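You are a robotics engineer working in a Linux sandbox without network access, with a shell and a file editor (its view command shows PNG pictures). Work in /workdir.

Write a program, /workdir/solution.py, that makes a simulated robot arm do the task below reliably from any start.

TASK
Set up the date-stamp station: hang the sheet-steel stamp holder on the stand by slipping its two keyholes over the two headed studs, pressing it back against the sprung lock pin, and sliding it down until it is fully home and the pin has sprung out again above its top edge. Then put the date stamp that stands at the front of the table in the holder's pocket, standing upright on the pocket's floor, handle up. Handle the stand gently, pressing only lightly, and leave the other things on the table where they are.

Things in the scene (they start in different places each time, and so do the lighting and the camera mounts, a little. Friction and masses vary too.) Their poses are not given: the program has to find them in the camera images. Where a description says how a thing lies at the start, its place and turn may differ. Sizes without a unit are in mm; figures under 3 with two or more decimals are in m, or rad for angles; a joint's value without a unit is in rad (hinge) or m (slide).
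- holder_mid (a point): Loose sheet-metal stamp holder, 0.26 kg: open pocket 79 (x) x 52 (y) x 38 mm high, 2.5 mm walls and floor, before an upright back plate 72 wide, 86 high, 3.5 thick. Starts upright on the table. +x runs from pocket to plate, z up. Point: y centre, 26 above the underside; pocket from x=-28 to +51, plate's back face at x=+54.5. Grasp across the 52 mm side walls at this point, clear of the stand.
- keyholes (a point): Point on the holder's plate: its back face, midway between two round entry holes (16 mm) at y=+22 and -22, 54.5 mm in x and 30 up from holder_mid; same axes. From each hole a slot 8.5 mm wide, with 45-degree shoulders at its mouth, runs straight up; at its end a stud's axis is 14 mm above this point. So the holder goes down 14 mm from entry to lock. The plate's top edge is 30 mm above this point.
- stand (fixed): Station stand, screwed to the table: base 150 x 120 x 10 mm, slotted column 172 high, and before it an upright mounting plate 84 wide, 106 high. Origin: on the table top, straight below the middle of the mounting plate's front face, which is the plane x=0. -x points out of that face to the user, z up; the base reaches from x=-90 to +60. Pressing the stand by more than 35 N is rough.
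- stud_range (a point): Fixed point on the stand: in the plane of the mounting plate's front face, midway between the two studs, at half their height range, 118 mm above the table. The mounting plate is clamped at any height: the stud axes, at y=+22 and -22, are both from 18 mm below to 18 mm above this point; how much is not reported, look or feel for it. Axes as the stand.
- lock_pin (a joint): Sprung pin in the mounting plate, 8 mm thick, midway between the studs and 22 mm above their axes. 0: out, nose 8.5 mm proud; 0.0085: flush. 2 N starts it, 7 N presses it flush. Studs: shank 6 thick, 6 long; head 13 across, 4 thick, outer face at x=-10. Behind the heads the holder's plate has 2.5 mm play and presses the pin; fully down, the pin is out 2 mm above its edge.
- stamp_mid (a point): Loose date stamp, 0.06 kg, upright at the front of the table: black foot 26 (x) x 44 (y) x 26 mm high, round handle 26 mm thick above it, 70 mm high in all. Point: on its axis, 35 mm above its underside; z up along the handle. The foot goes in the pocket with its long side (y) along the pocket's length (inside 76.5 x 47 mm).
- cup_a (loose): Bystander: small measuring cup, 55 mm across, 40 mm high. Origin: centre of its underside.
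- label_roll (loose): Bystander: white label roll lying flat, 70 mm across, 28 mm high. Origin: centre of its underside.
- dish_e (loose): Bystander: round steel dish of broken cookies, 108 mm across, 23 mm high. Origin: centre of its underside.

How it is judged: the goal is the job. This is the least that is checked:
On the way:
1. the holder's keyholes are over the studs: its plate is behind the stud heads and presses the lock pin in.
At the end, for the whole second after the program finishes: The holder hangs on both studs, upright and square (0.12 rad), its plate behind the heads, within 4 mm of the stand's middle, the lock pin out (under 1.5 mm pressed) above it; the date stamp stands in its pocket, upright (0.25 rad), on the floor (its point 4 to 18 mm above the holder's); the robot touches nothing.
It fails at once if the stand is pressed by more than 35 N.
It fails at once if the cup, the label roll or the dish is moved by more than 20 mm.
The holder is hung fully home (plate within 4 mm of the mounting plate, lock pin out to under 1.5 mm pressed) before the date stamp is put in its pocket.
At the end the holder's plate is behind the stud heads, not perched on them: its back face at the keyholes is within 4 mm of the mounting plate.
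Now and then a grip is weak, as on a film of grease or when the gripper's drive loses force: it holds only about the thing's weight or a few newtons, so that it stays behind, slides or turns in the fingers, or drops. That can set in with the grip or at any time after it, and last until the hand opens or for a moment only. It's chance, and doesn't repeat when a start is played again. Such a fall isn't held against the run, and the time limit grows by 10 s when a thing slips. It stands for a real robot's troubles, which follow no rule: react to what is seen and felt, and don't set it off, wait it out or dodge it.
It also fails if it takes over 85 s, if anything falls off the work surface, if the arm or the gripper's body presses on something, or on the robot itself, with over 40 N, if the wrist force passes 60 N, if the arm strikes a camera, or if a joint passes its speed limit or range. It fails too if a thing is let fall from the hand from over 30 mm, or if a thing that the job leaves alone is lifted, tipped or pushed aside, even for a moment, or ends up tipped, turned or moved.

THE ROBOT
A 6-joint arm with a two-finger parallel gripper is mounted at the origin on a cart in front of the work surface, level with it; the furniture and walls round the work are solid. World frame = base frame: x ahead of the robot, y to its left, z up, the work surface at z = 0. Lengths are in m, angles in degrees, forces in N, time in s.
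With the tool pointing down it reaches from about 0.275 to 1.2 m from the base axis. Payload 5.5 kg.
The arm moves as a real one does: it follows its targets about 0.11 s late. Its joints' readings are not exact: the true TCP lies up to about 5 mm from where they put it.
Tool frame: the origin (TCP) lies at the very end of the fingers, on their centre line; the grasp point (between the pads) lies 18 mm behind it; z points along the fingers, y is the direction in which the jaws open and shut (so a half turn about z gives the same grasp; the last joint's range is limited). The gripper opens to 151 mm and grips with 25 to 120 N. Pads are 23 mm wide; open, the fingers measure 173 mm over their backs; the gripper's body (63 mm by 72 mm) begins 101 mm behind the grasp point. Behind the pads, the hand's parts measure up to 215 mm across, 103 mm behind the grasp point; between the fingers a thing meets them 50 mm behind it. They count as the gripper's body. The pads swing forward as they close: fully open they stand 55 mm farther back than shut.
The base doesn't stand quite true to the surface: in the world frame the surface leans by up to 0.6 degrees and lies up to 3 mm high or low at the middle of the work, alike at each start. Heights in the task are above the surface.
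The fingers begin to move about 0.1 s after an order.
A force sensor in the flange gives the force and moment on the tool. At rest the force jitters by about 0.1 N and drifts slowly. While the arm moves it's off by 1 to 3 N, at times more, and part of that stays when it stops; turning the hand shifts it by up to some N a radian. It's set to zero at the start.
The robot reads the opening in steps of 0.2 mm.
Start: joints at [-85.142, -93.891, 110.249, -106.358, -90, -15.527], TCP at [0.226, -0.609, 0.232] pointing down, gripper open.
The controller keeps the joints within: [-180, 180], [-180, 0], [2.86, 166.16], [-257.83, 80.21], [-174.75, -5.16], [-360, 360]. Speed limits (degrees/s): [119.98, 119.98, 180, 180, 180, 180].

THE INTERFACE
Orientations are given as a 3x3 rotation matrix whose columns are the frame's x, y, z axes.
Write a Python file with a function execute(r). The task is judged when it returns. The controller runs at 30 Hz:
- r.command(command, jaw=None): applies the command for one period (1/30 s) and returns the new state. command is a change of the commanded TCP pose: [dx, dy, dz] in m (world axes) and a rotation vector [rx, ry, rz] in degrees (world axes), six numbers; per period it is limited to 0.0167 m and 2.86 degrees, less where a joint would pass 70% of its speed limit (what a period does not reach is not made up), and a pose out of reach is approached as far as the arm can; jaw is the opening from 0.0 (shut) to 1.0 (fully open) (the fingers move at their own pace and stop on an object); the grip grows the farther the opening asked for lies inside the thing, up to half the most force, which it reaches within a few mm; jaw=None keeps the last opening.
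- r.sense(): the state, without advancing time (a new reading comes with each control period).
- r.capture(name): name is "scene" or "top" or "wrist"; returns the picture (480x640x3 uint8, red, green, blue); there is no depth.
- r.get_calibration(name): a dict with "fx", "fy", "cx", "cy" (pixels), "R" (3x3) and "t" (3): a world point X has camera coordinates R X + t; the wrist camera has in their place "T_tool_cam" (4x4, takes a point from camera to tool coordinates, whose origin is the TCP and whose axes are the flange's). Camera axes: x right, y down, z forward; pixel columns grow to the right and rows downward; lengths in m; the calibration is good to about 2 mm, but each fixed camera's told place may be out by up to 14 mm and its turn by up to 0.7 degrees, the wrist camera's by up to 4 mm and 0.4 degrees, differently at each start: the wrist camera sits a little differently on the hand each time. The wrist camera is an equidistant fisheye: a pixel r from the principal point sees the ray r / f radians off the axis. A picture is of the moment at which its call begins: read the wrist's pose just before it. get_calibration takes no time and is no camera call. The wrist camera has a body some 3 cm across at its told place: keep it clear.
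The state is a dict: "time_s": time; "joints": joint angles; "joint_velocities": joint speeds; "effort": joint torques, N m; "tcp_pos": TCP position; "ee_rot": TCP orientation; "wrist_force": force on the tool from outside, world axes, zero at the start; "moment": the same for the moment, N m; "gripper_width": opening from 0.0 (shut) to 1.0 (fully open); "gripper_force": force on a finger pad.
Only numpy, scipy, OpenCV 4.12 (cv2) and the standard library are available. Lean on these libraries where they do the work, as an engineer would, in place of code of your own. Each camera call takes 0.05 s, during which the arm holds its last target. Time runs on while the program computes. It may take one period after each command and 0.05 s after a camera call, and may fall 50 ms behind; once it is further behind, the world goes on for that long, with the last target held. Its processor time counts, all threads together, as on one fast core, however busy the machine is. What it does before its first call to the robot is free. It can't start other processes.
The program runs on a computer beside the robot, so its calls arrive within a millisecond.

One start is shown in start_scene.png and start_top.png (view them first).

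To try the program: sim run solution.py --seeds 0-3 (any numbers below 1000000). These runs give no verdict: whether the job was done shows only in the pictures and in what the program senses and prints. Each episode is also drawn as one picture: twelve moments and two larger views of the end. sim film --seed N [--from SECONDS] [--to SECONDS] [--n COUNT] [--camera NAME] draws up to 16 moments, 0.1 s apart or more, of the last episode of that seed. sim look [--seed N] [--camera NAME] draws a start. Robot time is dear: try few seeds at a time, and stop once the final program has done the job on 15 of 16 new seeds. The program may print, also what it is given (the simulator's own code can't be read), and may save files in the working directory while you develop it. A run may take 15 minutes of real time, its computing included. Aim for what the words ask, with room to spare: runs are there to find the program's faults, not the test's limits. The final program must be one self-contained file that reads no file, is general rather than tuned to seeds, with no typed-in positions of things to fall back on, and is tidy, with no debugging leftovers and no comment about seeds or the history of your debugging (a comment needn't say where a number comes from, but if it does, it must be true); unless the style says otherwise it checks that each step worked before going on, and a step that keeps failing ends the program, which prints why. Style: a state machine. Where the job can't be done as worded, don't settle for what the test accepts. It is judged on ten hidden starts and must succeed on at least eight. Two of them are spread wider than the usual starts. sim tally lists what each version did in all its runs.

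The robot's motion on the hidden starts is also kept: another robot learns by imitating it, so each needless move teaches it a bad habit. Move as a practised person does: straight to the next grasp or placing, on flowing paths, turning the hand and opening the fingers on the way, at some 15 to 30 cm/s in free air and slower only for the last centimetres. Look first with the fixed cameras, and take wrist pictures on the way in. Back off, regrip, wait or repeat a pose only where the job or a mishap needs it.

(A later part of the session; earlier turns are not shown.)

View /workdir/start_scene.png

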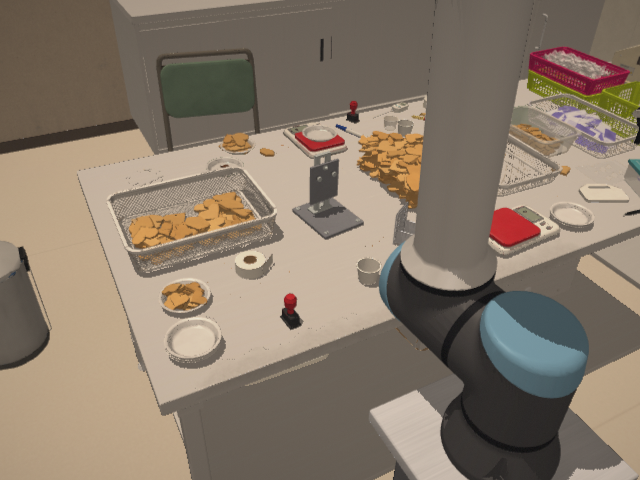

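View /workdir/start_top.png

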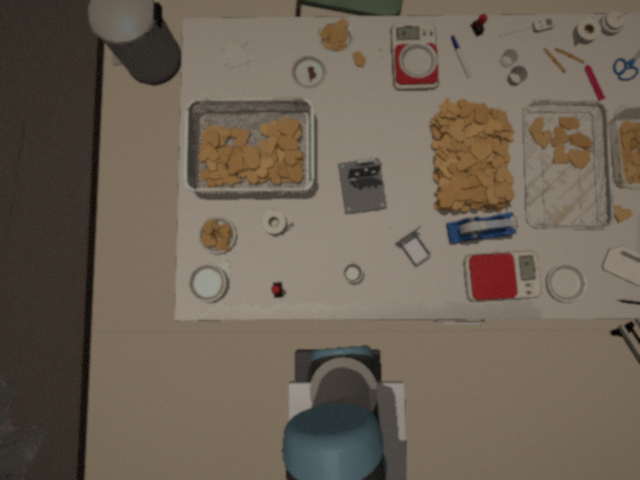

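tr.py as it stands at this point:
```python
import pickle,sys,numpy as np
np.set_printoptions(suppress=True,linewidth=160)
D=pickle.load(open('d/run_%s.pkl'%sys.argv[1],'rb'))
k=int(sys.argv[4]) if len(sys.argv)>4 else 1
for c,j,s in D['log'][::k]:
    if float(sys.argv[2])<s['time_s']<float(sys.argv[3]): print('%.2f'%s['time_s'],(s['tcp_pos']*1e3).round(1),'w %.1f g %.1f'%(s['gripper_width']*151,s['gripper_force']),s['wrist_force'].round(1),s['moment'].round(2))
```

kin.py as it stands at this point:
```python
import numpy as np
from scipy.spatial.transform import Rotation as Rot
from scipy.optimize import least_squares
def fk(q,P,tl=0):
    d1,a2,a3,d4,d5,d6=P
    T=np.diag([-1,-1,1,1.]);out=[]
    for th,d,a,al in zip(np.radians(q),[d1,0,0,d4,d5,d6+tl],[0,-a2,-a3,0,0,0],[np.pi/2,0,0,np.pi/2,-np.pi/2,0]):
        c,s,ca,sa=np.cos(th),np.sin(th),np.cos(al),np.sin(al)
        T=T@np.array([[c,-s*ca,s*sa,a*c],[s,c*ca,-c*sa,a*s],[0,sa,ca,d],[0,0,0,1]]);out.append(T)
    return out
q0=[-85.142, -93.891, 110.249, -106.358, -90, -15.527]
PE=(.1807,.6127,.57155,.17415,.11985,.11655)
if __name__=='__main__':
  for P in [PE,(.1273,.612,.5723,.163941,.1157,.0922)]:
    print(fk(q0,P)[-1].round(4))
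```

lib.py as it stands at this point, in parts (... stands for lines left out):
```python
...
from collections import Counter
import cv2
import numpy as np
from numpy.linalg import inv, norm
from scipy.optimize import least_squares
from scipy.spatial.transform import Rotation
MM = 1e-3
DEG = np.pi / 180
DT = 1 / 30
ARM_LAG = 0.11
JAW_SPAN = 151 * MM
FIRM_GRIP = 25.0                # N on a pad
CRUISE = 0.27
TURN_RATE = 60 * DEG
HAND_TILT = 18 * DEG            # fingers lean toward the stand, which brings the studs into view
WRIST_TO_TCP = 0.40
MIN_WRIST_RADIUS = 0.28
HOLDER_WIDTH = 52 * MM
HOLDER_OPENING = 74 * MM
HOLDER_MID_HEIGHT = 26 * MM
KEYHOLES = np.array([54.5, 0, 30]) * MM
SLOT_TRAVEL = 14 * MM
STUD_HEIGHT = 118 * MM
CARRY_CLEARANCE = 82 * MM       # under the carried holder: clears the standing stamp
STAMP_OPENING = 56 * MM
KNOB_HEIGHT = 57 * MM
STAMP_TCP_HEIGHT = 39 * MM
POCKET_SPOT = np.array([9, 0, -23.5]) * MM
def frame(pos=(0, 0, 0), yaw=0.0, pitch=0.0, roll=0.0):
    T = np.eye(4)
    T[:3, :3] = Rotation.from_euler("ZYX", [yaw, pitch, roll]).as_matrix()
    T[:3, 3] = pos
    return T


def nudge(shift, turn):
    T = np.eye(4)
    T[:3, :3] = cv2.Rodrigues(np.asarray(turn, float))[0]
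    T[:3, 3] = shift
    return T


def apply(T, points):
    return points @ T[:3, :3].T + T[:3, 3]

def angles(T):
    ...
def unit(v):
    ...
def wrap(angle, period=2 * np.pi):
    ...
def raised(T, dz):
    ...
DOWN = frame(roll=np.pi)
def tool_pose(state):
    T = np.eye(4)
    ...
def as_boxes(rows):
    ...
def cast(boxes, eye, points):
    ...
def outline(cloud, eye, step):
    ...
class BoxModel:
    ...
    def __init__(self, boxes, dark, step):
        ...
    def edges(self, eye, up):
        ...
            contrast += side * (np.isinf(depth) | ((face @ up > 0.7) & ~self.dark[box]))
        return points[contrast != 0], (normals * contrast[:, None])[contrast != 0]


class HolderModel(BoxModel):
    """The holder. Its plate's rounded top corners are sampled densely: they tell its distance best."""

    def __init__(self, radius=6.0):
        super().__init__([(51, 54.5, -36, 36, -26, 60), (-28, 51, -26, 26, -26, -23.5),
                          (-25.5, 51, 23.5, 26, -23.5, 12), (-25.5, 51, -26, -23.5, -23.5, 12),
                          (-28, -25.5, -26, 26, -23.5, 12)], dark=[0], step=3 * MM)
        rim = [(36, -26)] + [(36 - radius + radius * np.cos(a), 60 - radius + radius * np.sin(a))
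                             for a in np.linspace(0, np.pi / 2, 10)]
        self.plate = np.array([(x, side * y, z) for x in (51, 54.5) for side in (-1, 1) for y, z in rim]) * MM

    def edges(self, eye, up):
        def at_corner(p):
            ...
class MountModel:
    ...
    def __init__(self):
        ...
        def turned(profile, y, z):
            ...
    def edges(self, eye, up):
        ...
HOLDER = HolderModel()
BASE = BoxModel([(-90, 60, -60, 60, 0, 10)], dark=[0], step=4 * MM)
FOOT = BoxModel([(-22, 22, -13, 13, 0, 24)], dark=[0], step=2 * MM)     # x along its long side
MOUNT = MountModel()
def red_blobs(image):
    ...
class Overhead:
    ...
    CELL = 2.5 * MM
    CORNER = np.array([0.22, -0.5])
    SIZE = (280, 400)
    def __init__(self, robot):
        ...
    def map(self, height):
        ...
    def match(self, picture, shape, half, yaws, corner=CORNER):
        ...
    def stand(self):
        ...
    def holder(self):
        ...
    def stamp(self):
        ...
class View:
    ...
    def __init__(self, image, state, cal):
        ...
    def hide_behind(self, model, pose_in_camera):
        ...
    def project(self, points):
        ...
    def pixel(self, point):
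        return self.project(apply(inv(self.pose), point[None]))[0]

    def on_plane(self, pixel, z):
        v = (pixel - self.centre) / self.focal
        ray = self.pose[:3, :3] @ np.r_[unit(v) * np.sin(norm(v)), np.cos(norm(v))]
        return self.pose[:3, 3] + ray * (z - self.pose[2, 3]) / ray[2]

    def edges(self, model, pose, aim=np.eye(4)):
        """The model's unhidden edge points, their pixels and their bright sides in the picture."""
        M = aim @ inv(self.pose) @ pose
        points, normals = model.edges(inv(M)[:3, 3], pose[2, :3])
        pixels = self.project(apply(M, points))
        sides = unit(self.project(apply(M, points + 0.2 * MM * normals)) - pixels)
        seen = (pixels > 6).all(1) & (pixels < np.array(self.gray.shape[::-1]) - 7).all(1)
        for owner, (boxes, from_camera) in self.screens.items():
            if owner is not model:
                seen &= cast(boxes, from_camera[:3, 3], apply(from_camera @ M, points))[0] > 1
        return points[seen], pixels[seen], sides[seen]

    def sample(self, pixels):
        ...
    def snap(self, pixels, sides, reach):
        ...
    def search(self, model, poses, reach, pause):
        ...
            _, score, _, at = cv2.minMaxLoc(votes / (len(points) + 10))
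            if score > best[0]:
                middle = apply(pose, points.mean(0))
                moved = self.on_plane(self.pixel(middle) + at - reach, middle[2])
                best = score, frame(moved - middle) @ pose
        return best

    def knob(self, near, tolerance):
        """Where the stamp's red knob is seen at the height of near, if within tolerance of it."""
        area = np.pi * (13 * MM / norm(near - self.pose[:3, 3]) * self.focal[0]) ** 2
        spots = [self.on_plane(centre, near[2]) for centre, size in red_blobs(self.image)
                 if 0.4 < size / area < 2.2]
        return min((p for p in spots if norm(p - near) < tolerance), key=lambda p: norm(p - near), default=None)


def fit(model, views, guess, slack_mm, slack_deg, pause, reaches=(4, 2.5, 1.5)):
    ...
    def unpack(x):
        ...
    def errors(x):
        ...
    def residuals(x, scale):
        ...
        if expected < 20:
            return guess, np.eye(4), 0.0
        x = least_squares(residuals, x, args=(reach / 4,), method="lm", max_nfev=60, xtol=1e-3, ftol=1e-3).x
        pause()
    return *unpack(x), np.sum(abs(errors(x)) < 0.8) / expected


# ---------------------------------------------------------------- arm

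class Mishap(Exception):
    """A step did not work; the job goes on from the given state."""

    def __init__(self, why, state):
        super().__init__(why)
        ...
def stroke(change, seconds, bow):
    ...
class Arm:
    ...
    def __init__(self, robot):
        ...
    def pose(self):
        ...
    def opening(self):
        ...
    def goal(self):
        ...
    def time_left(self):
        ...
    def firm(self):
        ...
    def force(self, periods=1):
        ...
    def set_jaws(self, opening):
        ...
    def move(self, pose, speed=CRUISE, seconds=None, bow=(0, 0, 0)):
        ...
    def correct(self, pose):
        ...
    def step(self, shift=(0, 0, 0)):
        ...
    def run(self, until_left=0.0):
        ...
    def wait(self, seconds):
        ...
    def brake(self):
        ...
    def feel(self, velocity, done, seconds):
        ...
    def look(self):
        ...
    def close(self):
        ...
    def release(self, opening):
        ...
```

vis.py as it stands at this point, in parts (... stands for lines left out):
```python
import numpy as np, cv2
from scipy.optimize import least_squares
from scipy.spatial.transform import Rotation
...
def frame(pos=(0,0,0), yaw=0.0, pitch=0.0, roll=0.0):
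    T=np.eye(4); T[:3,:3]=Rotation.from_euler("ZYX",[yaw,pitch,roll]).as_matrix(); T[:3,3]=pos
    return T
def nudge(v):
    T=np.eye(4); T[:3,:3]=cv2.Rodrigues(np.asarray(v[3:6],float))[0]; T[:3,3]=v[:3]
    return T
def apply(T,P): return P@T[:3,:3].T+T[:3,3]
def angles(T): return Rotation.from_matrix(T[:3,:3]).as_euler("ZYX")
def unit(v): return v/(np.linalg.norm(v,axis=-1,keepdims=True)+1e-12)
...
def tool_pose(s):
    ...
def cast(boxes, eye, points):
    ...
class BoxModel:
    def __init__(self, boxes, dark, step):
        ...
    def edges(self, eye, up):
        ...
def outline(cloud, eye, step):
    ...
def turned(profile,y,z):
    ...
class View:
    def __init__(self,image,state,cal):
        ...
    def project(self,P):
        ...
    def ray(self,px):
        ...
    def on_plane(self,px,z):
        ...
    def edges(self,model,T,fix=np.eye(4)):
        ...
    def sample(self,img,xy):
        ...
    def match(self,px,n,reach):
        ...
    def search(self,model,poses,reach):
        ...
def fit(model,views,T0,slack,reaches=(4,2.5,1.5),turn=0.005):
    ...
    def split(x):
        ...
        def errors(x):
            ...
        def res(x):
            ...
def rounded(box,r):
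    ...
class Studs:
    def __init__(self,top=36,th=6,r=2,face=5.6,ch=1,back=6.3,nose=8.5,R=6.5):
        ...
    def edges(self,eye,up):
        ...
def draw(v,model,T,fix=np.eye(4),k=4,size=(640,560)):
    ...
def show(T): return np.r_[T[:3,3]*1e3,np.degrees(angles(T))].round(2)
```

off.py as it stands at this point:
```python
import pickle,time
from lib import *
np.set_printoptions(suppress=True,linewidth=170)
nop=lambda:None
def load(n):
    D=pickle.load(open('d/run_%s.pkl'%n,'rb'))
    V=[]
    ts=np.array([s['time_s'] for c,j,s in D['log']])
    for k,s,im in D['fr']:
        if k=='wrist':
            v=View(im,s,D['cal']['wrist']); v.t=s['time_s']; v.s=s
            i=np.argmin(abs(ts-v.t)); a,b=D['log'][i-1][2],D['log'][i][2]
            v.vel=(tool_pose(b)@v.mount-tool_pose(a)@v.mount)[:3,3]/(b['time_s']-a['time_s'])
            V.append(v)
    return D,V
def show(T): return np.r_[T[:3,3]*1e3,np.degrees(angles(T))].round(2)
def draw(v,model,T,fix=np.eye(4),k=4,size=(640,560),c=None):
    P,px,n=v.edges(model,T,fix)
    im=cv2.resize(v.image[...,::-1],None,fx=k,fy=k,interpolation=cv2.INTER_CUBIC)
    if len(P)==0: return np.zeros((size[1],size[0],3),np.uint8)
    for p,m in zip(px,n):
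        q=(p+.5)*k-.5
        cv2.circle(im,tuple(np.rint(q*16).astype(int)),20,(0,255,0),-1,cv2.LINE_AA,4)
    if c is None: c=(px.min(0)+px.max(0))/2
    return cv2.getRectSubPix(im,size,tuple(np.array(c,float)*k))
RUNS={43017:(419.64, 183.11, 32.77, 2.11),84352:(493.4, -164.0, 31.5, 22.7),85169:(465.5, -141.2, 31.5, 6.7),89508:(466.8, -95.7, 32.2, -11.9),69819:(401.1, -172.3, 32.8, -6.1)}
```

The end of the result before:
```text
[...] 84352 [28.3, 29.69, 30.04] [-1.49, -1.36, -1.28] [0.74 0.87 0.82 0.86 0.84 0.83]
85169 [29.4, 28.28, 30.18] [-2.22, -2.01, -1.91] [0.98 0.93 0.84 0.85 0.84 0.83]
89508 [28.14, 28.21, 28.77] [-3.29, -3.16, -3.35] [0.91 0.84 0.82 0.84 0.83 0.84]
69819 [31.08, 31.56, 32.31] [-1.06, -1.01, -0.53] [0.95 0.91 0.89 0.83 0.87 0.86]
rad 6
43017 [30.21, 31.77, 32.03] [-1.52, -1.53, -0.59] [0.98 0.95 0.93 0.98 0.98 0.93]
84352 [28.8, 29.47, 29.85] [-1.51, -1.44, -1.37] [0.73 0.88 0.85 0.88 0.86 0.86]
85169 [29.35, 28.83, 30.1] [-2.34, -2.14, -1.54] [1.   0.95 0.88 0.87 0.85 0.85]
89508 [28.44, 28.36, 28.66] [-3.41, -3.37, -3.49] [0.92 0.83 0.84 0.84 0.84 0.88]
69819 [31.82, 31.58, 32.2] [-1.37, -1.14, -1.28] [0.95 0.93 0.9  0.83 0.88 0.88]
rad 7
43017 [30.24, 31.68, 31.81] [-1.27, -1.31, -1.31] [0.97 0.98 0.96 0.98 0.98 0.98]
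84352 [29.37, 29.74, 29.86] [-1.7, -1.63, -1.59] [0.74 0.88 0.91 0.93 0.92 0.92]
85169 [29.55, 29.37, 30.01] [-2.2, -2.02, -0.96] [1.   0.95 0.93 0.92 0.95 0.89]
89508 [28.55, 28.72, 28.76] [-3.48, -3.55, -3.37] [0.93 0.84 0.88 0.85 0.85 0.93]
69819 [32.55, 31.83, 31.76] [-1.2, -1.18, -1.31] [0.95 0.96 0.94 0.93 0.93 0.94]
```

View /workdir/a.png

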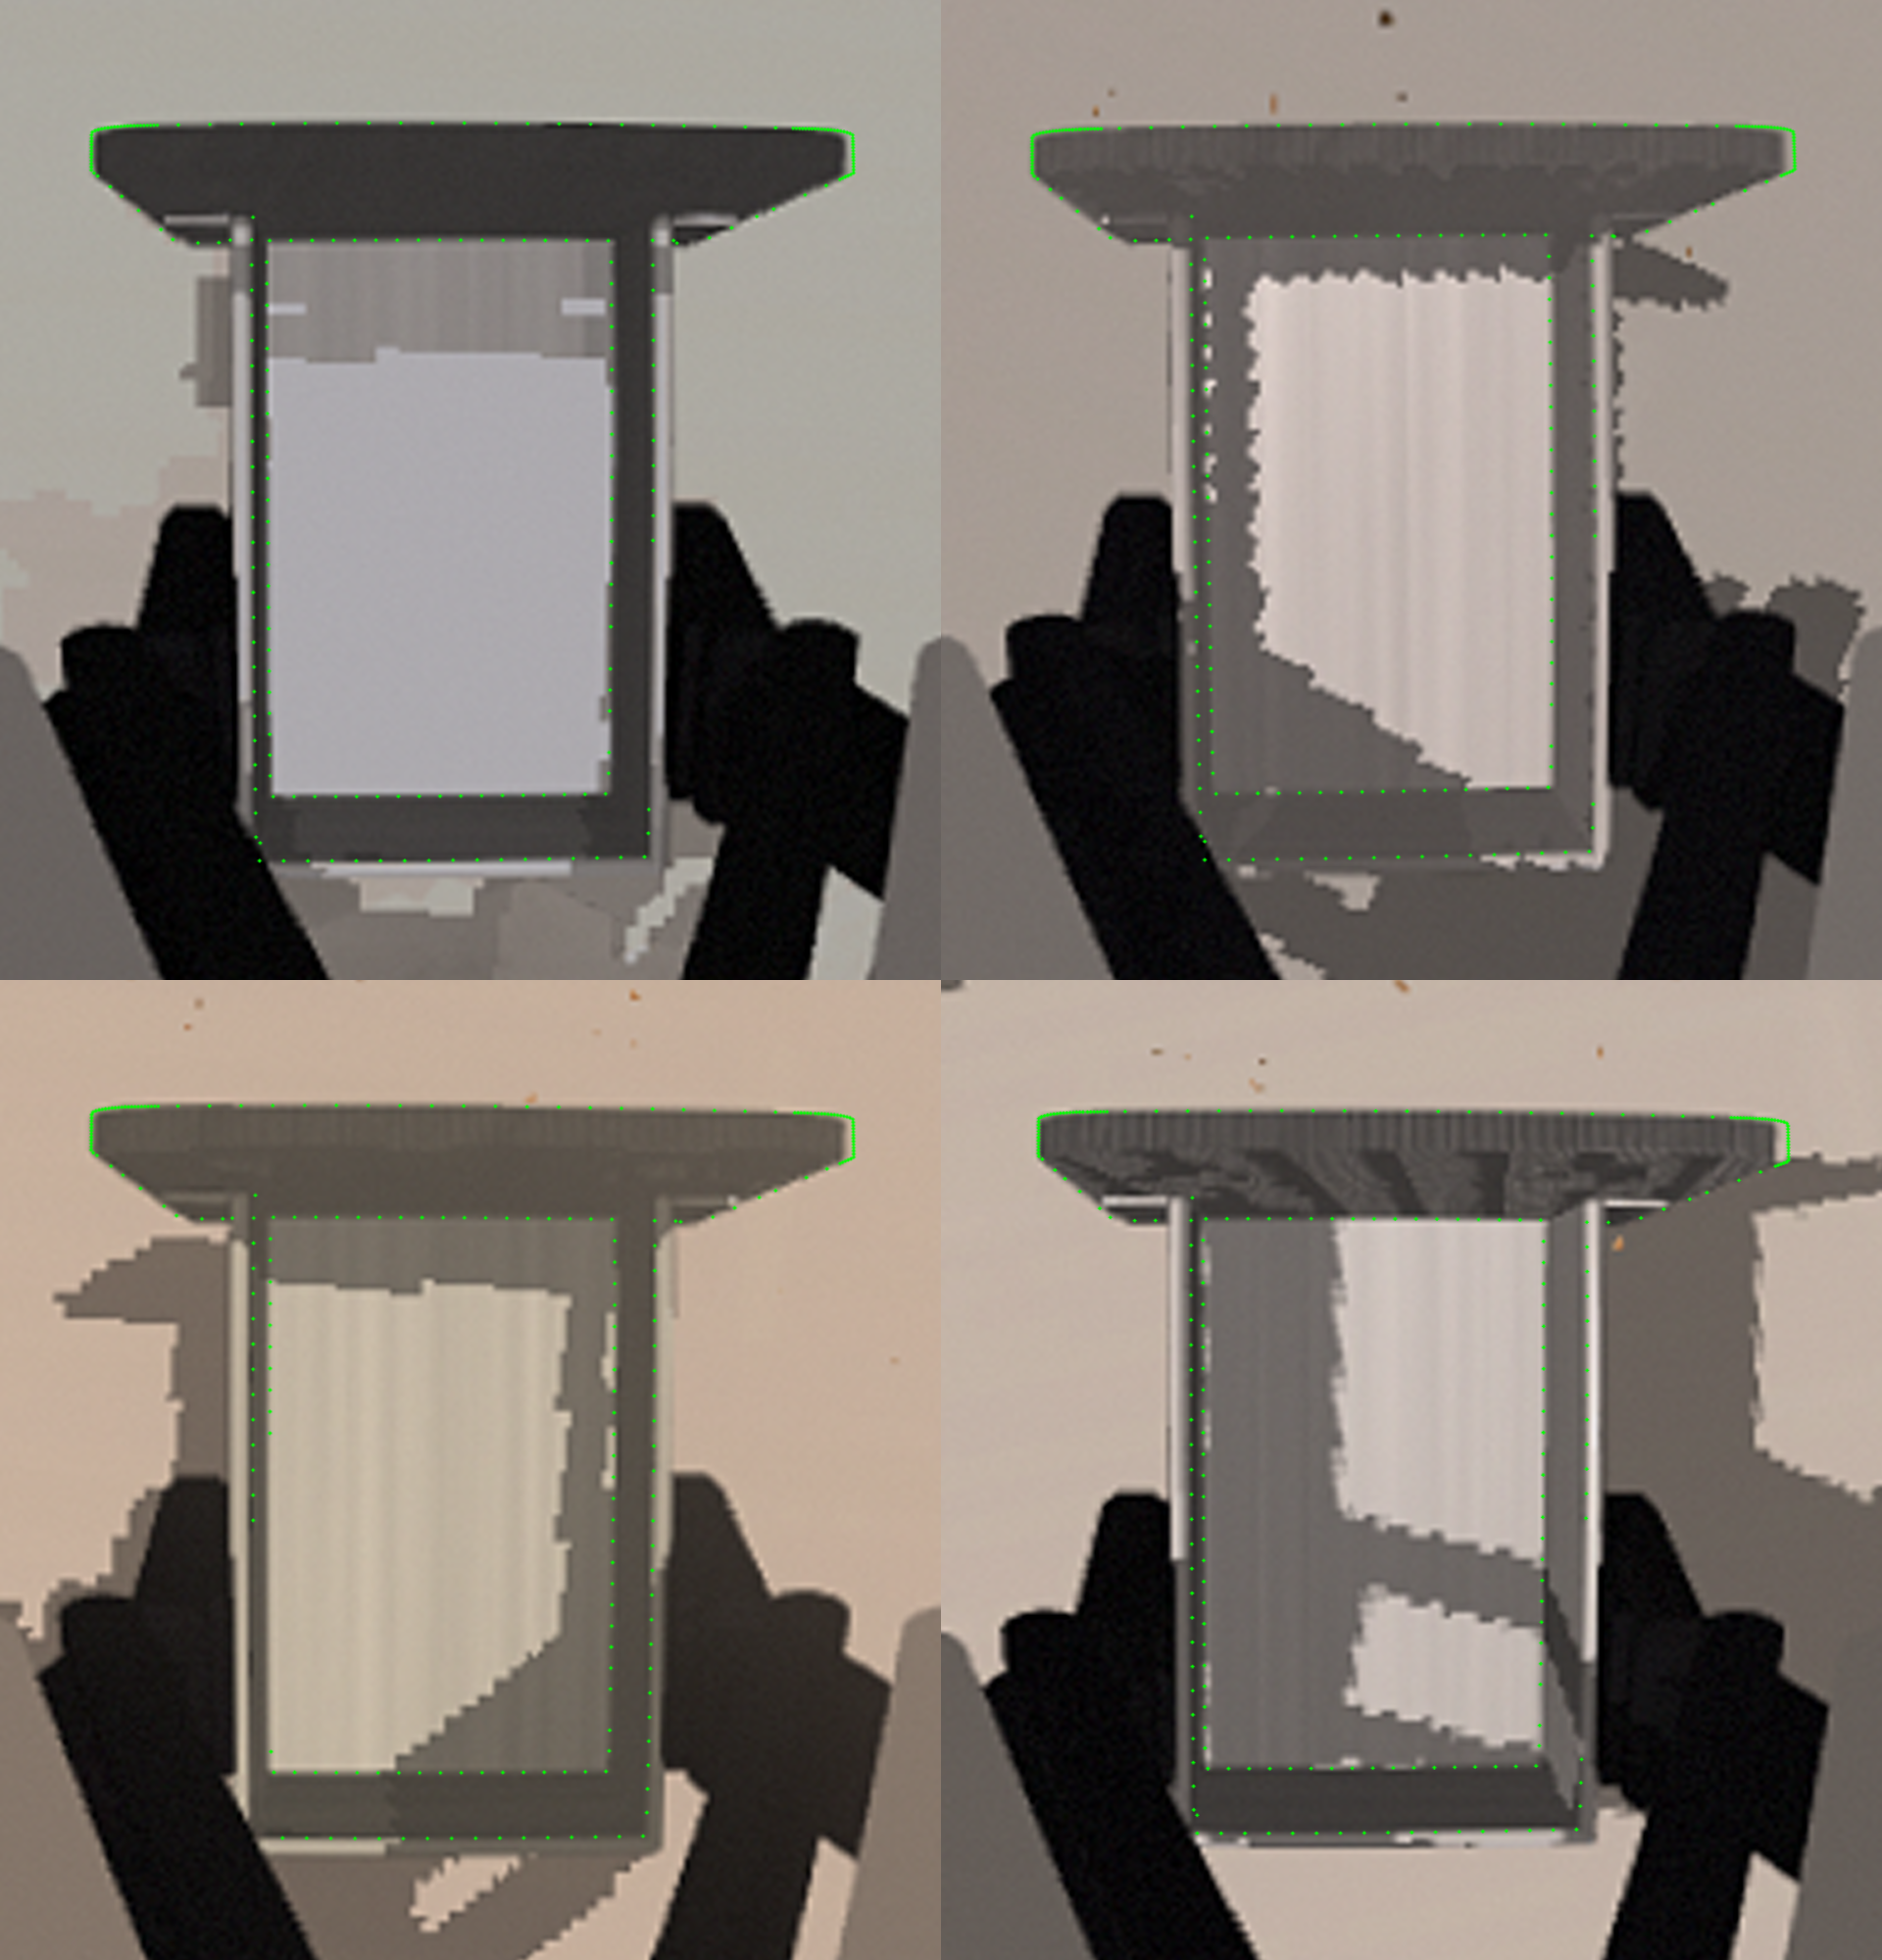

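```bash
cd /workdir; python3 - <<'E'
s=open('lib.py').read()
a=s.index("def fit(");b=s.index("# ---------------------------------------------------------------- arm")
s=s[:a]+"\n"+s[b:]
s=s.replace('''    def knob(self''','''    def fit(self, model, guess, slack_mm, slack_deg, pause, reaches=(4, 2.5, 1.5)):
        """Refine a pose, given how uncertain it is along and about the thing's own axes.

        Returns the pose and the share of the model's edges that were found.
        """
        slack = np.r_[np.multiply(slack_mm, MM), np.multiply(slack_deg, DEG)]
        to_camera = inv(self.pose)

        def pose(x):
            return guess @ nudge(x * slack)

        def errors(x):
            return np.sum((self.project(apply(to_camera @ pose(x), points)) - hits) * sides, 1)

        def residuals(x, scale):
            e = errors(x)
            return np.r_[np.sign(e) * scale * np.sqrt(np.log1p((e / scale) ** 2)) / 0.7, x]

        x = np.zeros(6)
        for reach in reaches:
            points, pixels, sides = self.edges(model, pose(x))
            if len(points) < 20:
                return guess, 0.0
            hits, found = self.snap(pixels, sides, reach)
            points, hits, sides = points[found], hits[found], sides[found]
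            x = least_squares(residuals, x, args=(reach / 4,), method="lm", max_nfev=80, xtol=1e-3, ftol=1e-4).x
            pause()
        return pose(x), np.sum(abs(errors(x)) < 0.8) / len(found)

    def knob(self''')
s=s.replace('''def nudge(shift, turn):
    T = np.eye(4)
    T[:3, :3] = cv2.Rodrigues(np.asarray(turn, float))[0]
    T[:3, 3] = shift
''','''def nudge(v):
    """The transform given by a shift and a rotation vector."""
    T = np.eye(4)
    T[:3, :3], T[:3, 3] = cv2.Rodrigues(v[3:])[0], v[:3]
''')
s=s.replace("def edges(self, model, pose, aim=np.eye(4)):","def edges(self, model, pose):").replace("M = aim @ inv(self.pose) @ pose","M = inv(self.pose) @ pose")
s=s.replace("radius=6.0","radius=7.5")
open('lib.py','w').write(s)
s=open('off.py').read().replace("model,T,fix)","model,T)").replace("fix=np.eye(4),","")
open('off.py','w').write(s)
E
cat > t4.py <<'E'
from off import *
M={43017:((604.5,13.9,125.2,-3.8),(4,5,6),(9.2,10.55,12.55)),84352:((658.2,3.5,117.5,-14),(4,5,6,7,8,9),(8.93,)),85169:((662.6,-11.5,128.5,12.6),(4,5,6),(7.14,7.94,9.78)),89508:((670,-8,135,-12.3),(4,5,6,7,8,9),(7.22,10.68,12.33)),69819:((680.7,-16.7,125,2.1),(4,5,6),(7.94,9.9))}
for n,h in RUNS.items():
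    D,V=load(n); T=frame(np.array(h[:3])*MM,h[3]*DEG)
    held=inv(V[2].pose)@T
    print(n)
    for rad in (7,8,7.5):
        p,f=V[3].fit(HolderModel(rad),V[3].pose@held,(5,5,5),(1,1,3),nop); print(' rad',rad,show(inv(V[3].pose@held)@p),f.round(2),show(inv(V[3].tool@DOWN)@p))
    held=inv(V[3].pose)@p
    m,idx,ts=M[n]
    for i in idx:
        V[i].hide_behind(HOLDER,held)
        mt,f=V[i].fit(MOUNT,frame(np.array(m[:3])*MM,m[3]*DEG),(5,5,5),(1,1,3),nop)
        o=[]
        for t in ts:
            s=min(D['log'],key=lambda l:abs(l[2]['time_s']-t))[2]
            o.append(show(inv(mt)@tool_pose(s)@V[0].mount@held@frame(KEYHOLES)))
        print(' ',i,show(mt),f.round(2),(V[i].vel*1e3).round(),*[x[:3] for x in o],o[0][3:])
E
OMP_NUM_THREADS=1 python3 t4.py; python3 tr.py 89508 7 7.4;python3 tr.py 89508 9.6 12.5 2
```

```text
43017
 rad 7 [ 0.9  -0.35 -1.27  0.28  0.54 -0.17] 0.98 [-0.69 -1.13 20.92  0.23 18.51 -0.1 ]
 rad 8 [ 0.92 -0.33 -0.7   0.27  0.47 -0.18] 0.97 [-0.49 -1.12 21.46  0.23 18.44 -0.11]
 rad 7.5 [ 0.91 -0.35 -1.    0.27  0.5  -0.16] 0.98 [-0.59 -1.13 21.18  0.23 18.48 -0.09]
  4 [604.31  13.14 125.47  -3.59   0.53  -0.18] 0.96 [  73. -201.   -3.] [-7.9   0.06 -1.52] [-0.03  0.09 -1.87] [  0.28   0.14 -14.56] [-0.07  0.05 -0.04]
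  5 [604.4   13.09 124.69  -3.78   0.55  -0.34] 0.94 [ 55.  -6. -16.] [-8.    0.09 -0.75] [-0.13  0.14 -1.09] [  0.19   0.23 -13.78] [0.12 0.03 0.13]
  6 [604.25  13.2  125.56  -3.82   0.48  -0.25] 0.9 [ 75.  -9. -23.] [-7.83 -0.02 -1.6 ] [ 0.03  0.03 -1.96] [  0.34   0.1  -14.65] [0.17 0.1  0.04]
84352
 rad 7 [-0.43 -0.94 -1.69  0.83  1.03  0.09] 0.93 [-2.84 -0.89 21.75  0.75 18.75  0.36]
 rad 8 [-0.39 -0.94 -1.3   0.83  0.97  0.11] 0.94 [-2.68 -0.89 22.12  0.75 18.69  0.38]
 rad 7.5 [-0.42 -0.95 -1.53  0.83  1.01  0.11] 0.94 [-2.78 -0.9  21.9   0.75 18.73  0.38]
  4 [657.84   3.11 117.62 -14.07   0.51  -0.3 ] 0.92 [ 53. 201.   1.] [-11.39   0.11  -2.11] [-0.06 -0.04  0.17]
  5 [658.31   3.52 117.24 -13.98   0.41  -0.2 ] 0.94 [ 50. -10. -22.] [-11.76  -0.39  -1.72] [-0.15  0.06  0.06]
  6 [658.16   3.57 117.66 -13.99   0.34  -0.17] 0.93 [ 92. -19. -42.] [-11.6   -0.4   -2.12] [-0.14  0.13  0.03]
  7 [658.15   3.64 117.51 -13.94   0.41  -0.19] 0.94 [-8.  7. 29.] [-11.57  -0.45  -1.99] [-0.19  0.07  0.06]
  8 [658.21   3.58 117.46 -13.98   0.39  -0.22] 0.96 [ 46. -15. -18.] [-11.65  -0.42  -1.94] [-0.15  0.08  0.08]
  9 [658.12   3.48 117.75 -13.97   0.33  -0.14] 0.92 [ 86. -29. -35.] [-11.58  -0.3   -2.21] [-0.16  0.14  0.  ]
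85169
 rad 7 [-0.17  0.86 -2.19 -0.25  0.94 -0.44] 0.92 [-2.3   2.57 21.38 -0.17 18.57  0.2 ]
 rad 8 [-0.12  0.92 -1.77 -0.25  0.87 -0.39] 0.96 [-2.12  2.62 21.78 -0.17 18.51  0.25]
 rad 7.5 [-0.15  0.89 -1.96 -0.24  0.9  -0.41] 0.92 [-2.21  2.6  21.6  -0.17 18.54  0.23]
  4 [661.85 -12.21 128.09  12.73   1.    -0.31] 0.99 [119. 174.   1.] [-8.3  -0.4  -1.87] [ 0.39 -0.39 -1.92] [  0.24  -0.36 -14.25] [ 0.11 -0.1   0.11]
  5 [662.03 -12.32 128.13  12.79   0.79  -0.28] 0.95 [ 55.  14. -12.] [-8.46 -0.25 -1.89] [ 0.24 -0.25 -1.96] [  0.03  -0.23 -14.29] [0.05 0.12 0.08]
  6 [661.93 -12.32 128.75  12.74   0.73  -0.25] 0.86 [101.  26. -23.] [-8.36 -0.28 -2.5 ] [ 0.33 -0.27 -2.58] [  0.12  -0.26 -14.91] [0.1  0.17 0.05]
89508
 rad 7 [ 1.02 -1.08 -3.43 -0.02  0.51 -0.47] 0.85 [-2.03 -0.8  18.16  0.02 18.17  0.32]
 rad 8 [ 1.04 -1.04 -3.48 -0.02  0.53 -0.6 ] 0.9 [-2.02 -0.75 18.1   0.01 18.18  0.18]
 rad 7.5 [ 1.03 -1.04 -3.6  -0.03  0.54 -0.58] 0.89 [-2.07 -0.76 18.    0.01 18.2   0.2 ]
  4 [670.78  -7.25 134.1  -12.38   0.59  -0.84] 0.8 [116. 181.   0.] [-11.11  -1.15  -2.8 ] [-0.97 -0.99 -0.93] [ -1.09  -0.7  -13.66] [-0.1  -0.06  0.25]
  5 [669.96  -7.77 135.1  -12.23   0.35  -0.66] 0.91 [ 54. -16.  -6.] [-10.42  -0.44  -3.73] [-0.28 -0.3  -1.92] [ -0.46  -0.05 -14.64] [-0.24  0.19  0.07]
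  6 [670.16  -7.84 134.86 -12.28   0.31  -0.66] 0.81 [100. -31. -11.] [-10.63  -0.42  -3.48] [-0.49 -0.27 -1.67] [ -0.67  -0.02 -14.4 ] [-0.19  0.22  0.07]
  7 [669.79  -8.02 135.09 -12.24   0.33  -0.62] 0.88 [-5.  1. 18.] [-10.31  -0.16  -3.71] [-0.17 -0.01 -1.9 ] [ -0.35   0.22 -14.62] [-0.23  0.21  0.03]
  8 [670.04  -7.96 134.84 -12.27   0.29  -0.69] 0.88 [ 45. -11. -19.] [-10.54  -0.28  -3.46] [-0.4  -0.13 -1.65] [ -0.58   0.12 -14.38] [-0.2   0.24  0.1 ]
  9 [670.02  -7.8  135.19 -12.29   0.34  -0.64] 0.77 [ 85. -21. -36.] [-10.49  -0.43  -3.82] [-0.35 -0.27 -2.  ] [ -0.52  -0.03 -14.73] [-0.18  0.2   0.05]
69819
 rad 7 [-0.67 -0.05 -1.23 -0.22  0.76 -0.4 ] 0.93 [-0.01  0.02 19.59 -0.04 18.13 -0.02]
 rad 8 [-0.68 -0.06 -0.72 -0.22  0.73 -0.34] 0.92 [ 0.13  0.   20.08 -0.04 18.1   0.05]
 rad 7.5 [-0.67 -0.07 -1.01 -0.22  0.75 -0.36] 0.92 [ 0.05  0.   19.8  -0.04 18.12  0.02]
  4 [679.77 -17.51 124.74   2.12   0.82  -0.34] 0.97 [160. 168.  -0.] [ 0.22 -0.01 -1.21] [  0.13  -0.42 -13.87] [-0.08  0.07  0.15]
  5 [679.96 -17.49 124.64   2.18   0.66  -0.23] 0.93 [ 59.   4. -18.] [ 0.03 -0.03 -1.12] [ -0.1   -0.46 -13.78] [-0.13  0.23  0.03]
  6 [679.89 -17.42 125.16   2.12   0.64  -0.24] 0.92 [109.   7. -34.] [ 0.11 -0.1  -1.63] [ -0.03  -0.53 -14.29] [-0.08  0.25  0.05]
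7.03 [611.    4.9  85.3] w 50.5 g 63.8 [-0.7  2.3 -2.2] [ 0.3   1.31 -0.03]
7.06 [611.3   4.9  85.3] w 50.5 g 63.8 [-0.8  2.1 -2.2] [ 0.31  1.32 -0.03]
7.09 [611.7   4.8  85.3] w 50.5 g 63.8 [-0.8  2.  -2.3] [ 0.3   1.3  -0.02]
7.12 [612.1   4.7  85.4] w 50.5 g 63.8 [-0.4  2.1 -2.1] [ 0.3   1.29 -0.04]
7.16 [612.6   4.6  85.4] w 50.5 g 63.8 [-0.6  2.1 -2. ] [ 0.3   1.29 -0.04]
7.19 [613.1   4.5  85.4] w 50.5 g 63.8 [-0.6  2.1 -2.1] [ 0.3   1.27 -0.04]
7.22 [613.5   4.4  85.4] w 50.5 g 63.8 [-4.5  2.8 -1.9] [0.5  2.44 0.03]
7.26 [613.7   4.3  85.3] w 50.5 g 64.0 [-7.7  3.2 -0.9] [0.66 3.34 0.01]
7.29 [613.7   4.3  85.1] w 50.5 g 64.1 [-7.1  3.2 -1.2] [0.72 3.21 0.04]
7.33 [613.5   4.4  85.1] w 50.5 g 64.0 [-4.8  2.9 -2. ] [0.55 2.47 0.01]
7.36 [613.3   4.4  85.1] w 50.5 g 64.0 [-2.8  2.8 -2.5] [0.43 1.97 0.02]
7.39 [613.1   4.4  85.2] w 50.5 g 63.8 [-1.2  2.4 -2.6] [ 0.34  1.43 -0.02]
9.64 [611.1   5.1  87.1] w 50.5 g 63.8 [-0.4  1.9 -1.9] [ 0.3   1.29 -0.02]
9.71 [611.8   4.9  87.1] w 50.5 g 63.8 [-0.4  1.8 -2.2] [ 0.31  1.3  -0.02]
9.78 [612.7   4.7  87.2] w 50.5 g 63.8 [-0.7  1.9 -2.3] [ 0.3   1.29 -0.04]
9.84 [613.7   4.5  87.3] w 50.5 g 63.8 [-0.7  2.  -2.3] [ 0.3   1.28 -0.03]
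9.91 [614.6   4.3  87.4] w 50.5 g 63.8 [-0.6  1.6 -2.5] [ 0.32  1.27 -0.02]
9.97 [615.5   4.1  87.3] w 50.5 g 63.7 [-2.7  2.  -1.8] [ 0.42  1.92 -0.05]
10.04 [616.4   4.   87.2] w 50.5 g 63.8 [-3.5  2.9 -1.5] [ 0.44  2.07 -0.04]
10.11 [617.3   3.8  87.2] w 50.5 g 63.8 [-3.8  2.5 -2.1] [ 0.48  2.22 -0.04]
10.18 [618.2   3.6  87.2] w 50.5 g 63.8 [-4.4  2.9 -1.9] [ 0.53  2.38 -0.04]
10.24 [619.1   3.4  87.2] w 50.5 g 63.8 [-5.   2.4 -1.8] [ 0.55  2.54 -0.06]
10.31 [620.    3.2  87.2] w 50.5 g 63.8 [-5.2  2.8 -2.2] [ 0.59  2.73 -0.05]
10.38 [620.9   3.   87.2] w 50.5 g 63.8 [-6.2  3.  -2. ] [ 0.63  2.89 -0.07]
10.44 [621.8   2.8  87.2] w 50.5 g 63.8 [-6.1  3.1 -2.2] [ 0.65  3.01 -0.06]
10.51 [622.4   2.7  87.2] w 50.5 g 63.9 [-6.6  3.2 -2.3] [ 0.69  3.14 -0.05]
10.57 [622.8   2.6  87.2] w 50.5 g 63.9 [-6.9  3.2 -2.6] [ 0.71  3.25 -0.06]
10.64 [623.2   2.5  87.2] w 50.5 g 63.9 [-7.1  3.3 -2.7] [ 0.72  3.33 -0.06]
10.71 [623.4   2.5  87.1] w 50.5 g 64.3 [-11.5   4.4  -0.5] [0.95 4.83 0.03]
10.78 [623.3   2.5  87. ] w 50.5 g 64.0 [-7.6  3.8 -2.6] [ 0.82  3.63 -0.  ]
10.84 [623.3   2.5  86.9] w 50.5 g 63.9 [-7.1  3.3 -2.1] [ 0.75  3.25 -0.03]
10.91 [623.3   2.5  86.7] w 50.5 g 64.0 [-7.2  3.1 -1.1] [ 0.7   3.17 -0.03]
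10.97 [623.2   2.5  86.4] w 50.5 g 64.0 [-6.6  3.3 -0.8] [ 0.68  3.05 -0.05]
11.04 [623.1   2.6  86. ] w 50.5 g 64.0 [-6.7  3.3 -0.9] [ 0.69  3.04 -0.04]
11.11 [623.    2.6  85.6] w 50.5 g 64.0 [-7.   3.3 -0.8] [ 0.68  3.05 -0.05]
11.18 [623.    2.6  85.3] w 50.5 g 64.0 [-6.7  3.4 -0.9] [ 0.66  3.04 -0.04]
11.24 [622.9   2.6  84.8] w 50.5 g 64.0 [-6.8  3.2 -0.6] [ 0.65  2.99 -0.05]
11.31 [622.9   2.6  84.4] w 50.5 g 64.0 [-6.7  3.2 -0.4] [ 0.68  3.   -0.04]
11.38 [622.9   2.7  83.8] w 50.5 g 64.0 [-6.7  2.9 -0.8] [ 0.65  2.96 -0.04]
11.44 [622.8   2.7  83.1] w 50.5 g 64.0 [-6.8  3.  -0.7] [ 0.65  2.97 -0.04]
11.51 [622.8   2.7  82.4] w 50.5 g 64.0 [-6.6  3.2 -0.8] [ 0.67  2.96 -0.04]
11.57 [622.8   2.7  81.7] w 50.5 g 64.1 [-6.4  3.1 -1.6] [ 0.66  3.04 -0.04]
11.64 [622.7   2.7  80.8] w 50.5 g 63.9 [-6.3  3.5 -4.1] [ 0.77  3.42 -0.05]
11.71 [622.5   2.7  80. ] w 50.5 g 63.8 [-6.   3.1 -3.3] [ 0.72  3.26 -0.04]
11.78 [622.5   2.8  79.1] w 50.5 g 63.7 [-5.3  3.1 -5.2] [ 0.75  3.42 -0.04]
11.84 [622.3   2.8  78.2] w 50.5 g 63.4 [-3.8  2.6 -8.3] [ 0.77  3.44 -0.03]
11.91 [622.6   2.7  77.6] w 50.5 g 63.5 [-0.7  2.1 -6. ] [ 0.46  2.18 -0.03]
11.97 [623.    2.6  77.2] w 50.5 g 63.6 [-1.5  2.2 -3.2] [ 0.4   1.98 -0.  ]
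12.04 [623.2   2.6  76.7] w 50.5 g 63.9 [-3.4  2.4 -1.3] [0.5  2.17 0.09]
12.11 [623.2   2.6  76. ] w 50.5 g 64.0 [-3.4  2.8 -1.9] [0.51 2.13 0.09]
12.18 [623.2   2.6  75.4] w 50.5 g 64.0 [-2.7  2.8 -1.9] [0.48 1.98 0.06]
12.24 [623.1   2.6  74.8] w 50.5 g 64.0 [-1.9  2.3 -1.7] [0.41 1.68 0.02]
12.31 [623.2   2.6  74.5] w 50.5 g 64.5 [-5.5  2.6  3.7] [0.41 2.34 0.08]
12.38 [623.2   2.6  74.4] w 50.5 g 64.9 [-8.4  3.1  7.4] [0.42 2.94 0.14]
12.44 [623.2   2.6  74.4] w 50.5 g 64.9 [-7.3  2.8  5.3] [0.4  2.79 0.09]
```

```bash
cd /workdir; cat > t5.py <<'E'
from off import *
import kin
c=pickle.load(open('d/start_0_871.pkl','rb'))['top_c']
class R:
    def __init__(s,im):s.im=im
    def capture(s,n):return s.im
    def get_calibration(s,n):return c
A=[]
for i in range(1,10):
    top=Overhead(R(cv2.imread('pics/look_%d.png'%i)[...,::-1].copy()))
    h=top.holder(); m=top.map(0.01)
    g=np.log(cv2.GaussianBlur(m.mean(2),(0,0),1.0)+5)
    edges=(cv2.morphologyEx(g,cv2.MORPH_GRADIENT,np.ones((3,3)))>0.085).astype(np.uint8)
    at=tuple(np.rint((apply(h,np.array([.015,0,0]))[:2]-top.CORNER)/top.CELL).astype(int))
    cv2.circle(edges,at,27,0,-1)
    room=cv2.distanceTransform(1-edges,cv2.DIST_L2,3)*top.CELL
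    n,lab=cv2.connectedComponents((room>0.015).astype(np.uint8))
    room*=lab==lab[at[::-1]]
    im=m[...,::-1].copy(); im[edges>0]=(0,0,255); im[room>.055,1]=200;im[room>.07,0]=255
    A.append(cv2.resize(np.rot90(im.transpose(1,0,2),2)[80:],None,fx=1.6,fy=1.6))
cv2.imwrite('a.png',np.vstack([np.hstack(A[i:i+3]) for i in (0,3,6)]))
def ik(T):
    def f(q):
        F=kin.fk(q,kin.PE,.2825)[-1]@frame(yaw=np.pi/2*SG)
        return np.r_[(F-T)[:3,3]*3,Rotation.from_matrix(F[:3,:3]@T[:3,:3].T).as_rotvec()]
    return least_squares(f,[np.degrees(np.arctan2(T[1,3],T[0,3]))-30,-110,145,-130,-90,-20]).x
SG=1
F=kin.fk(kin.q0,kin.PE,.2825)[-1]; print((F@frame(yaw=np.pi/2))[:3,0])
if (F@frame(yaw=np.pi/2))[0,0]<0: SG=-1
for p in [(.42,-.15),(.5,-.1),(.42,.2),(.5,.12)]:
  for yaw in (0,30,45,60,75,90):
    y=-np.sign(p[1])*yaw
    T=frame((*p,.045),y*DEG,-60*DEG)@DOWN; print(p,y,norm((T[:3,3]-.4*T[:3,2])[:2]).round(2),ik(T).round())
E
python3 t5.py
```

View /workdir/a.png

```text
[-0.34832666  0.93737321 -0.        ]
(0.42, -0.15) 0.0 0.17 [-154.  -43.  197. -186.  -68. -166.]
(0.42, -0.15) 30.0 0.34 [-100. -104.  154.  -93.  -48. -149.]
(0.42, -0.15) 45.0 0.43 [ -90.  -92.  145.  -92.  -52. -153.]
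(0.42, -0.15) 60.0 0.51 [ -81.  -85.  136.  -89.  -57. -158.]
(0.42, -0.15) 75.0 0.59 [ -73.  -78.  128.  -84.  -63. -163.]
(0.42, -0.15) 90.0 0.65 [ -65.  -73.  121.  -80.  -69. -167.]
(0.5, -0.1) 0.0 0.18 [-104. -410.  191.  152.  -33. -117.]
(0.5, -0.1) 30.0 0.34 [ -85. -104.  157. -108.  -38. -132.]
(0.5, -0.1) 45.0 0.43 [ -77.  -92.  147. -102.  -43. -142.]
(0.5, -0.1) 60.0 0.52 [ -70.  -84.  137.  -95.  -49. -150.]
(0.5, -0.1) 75.0 0.6 [ -64.  -77.  128.  -88.  -55. -156.]
(0.5, -0.1) 90.0 0.67 [ -57.  -72.  119.  -82.  -62. -162.]
(0.42, 0.2) -0.0 0.21 [  15. -275.  186.  -60. -103.    8.]
(0.42, 0.2) -30.0 0.39 [  46. -295.  203.  -21. -147.   63.]
(0.42, 0.2) -45.0 0.48 [  47.   55.  212. -353. -150.   94.]
(0.42, 0.2) -60.0 0.56 [  45.  -79.  137. -124. -147.  119.]
(0.42, 0.2) -75.0 0.63 [  42.  -75.  127. -104. -140.  136.]
(0.42, 0.2) -90.0 0.69 [  38.  -71.  119.  -92. -133.  147.]
(0.5, 0.12) -0.0 0.19 [ -79. -104.  200. -204.  -32.  -69.]
(0.5, 0.12) -30.0 0.35 [  26.   74.  201. -409. -136.   37.]
(0.5, 0.12) -45.0 0.45 [  32.   64.  209. -384. -148.   65.]
(0.5, 0.12) -60.0 0.53 [  33.  -76.  142. -151. -150.   96.]
(0.5, 0.12) -75.0 0.61 [  31.  -75.  131. -120. -146.  120.]
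(0.5, 0.12) -90.0 0.68 [  28.  -71.  121. -101. -140.  137.]
[ WARN:0@3.691] global loadsave.cpp:1063 imwrite_ Unsupported depth image for selected encoder is fallbacked to CV_8U.
```

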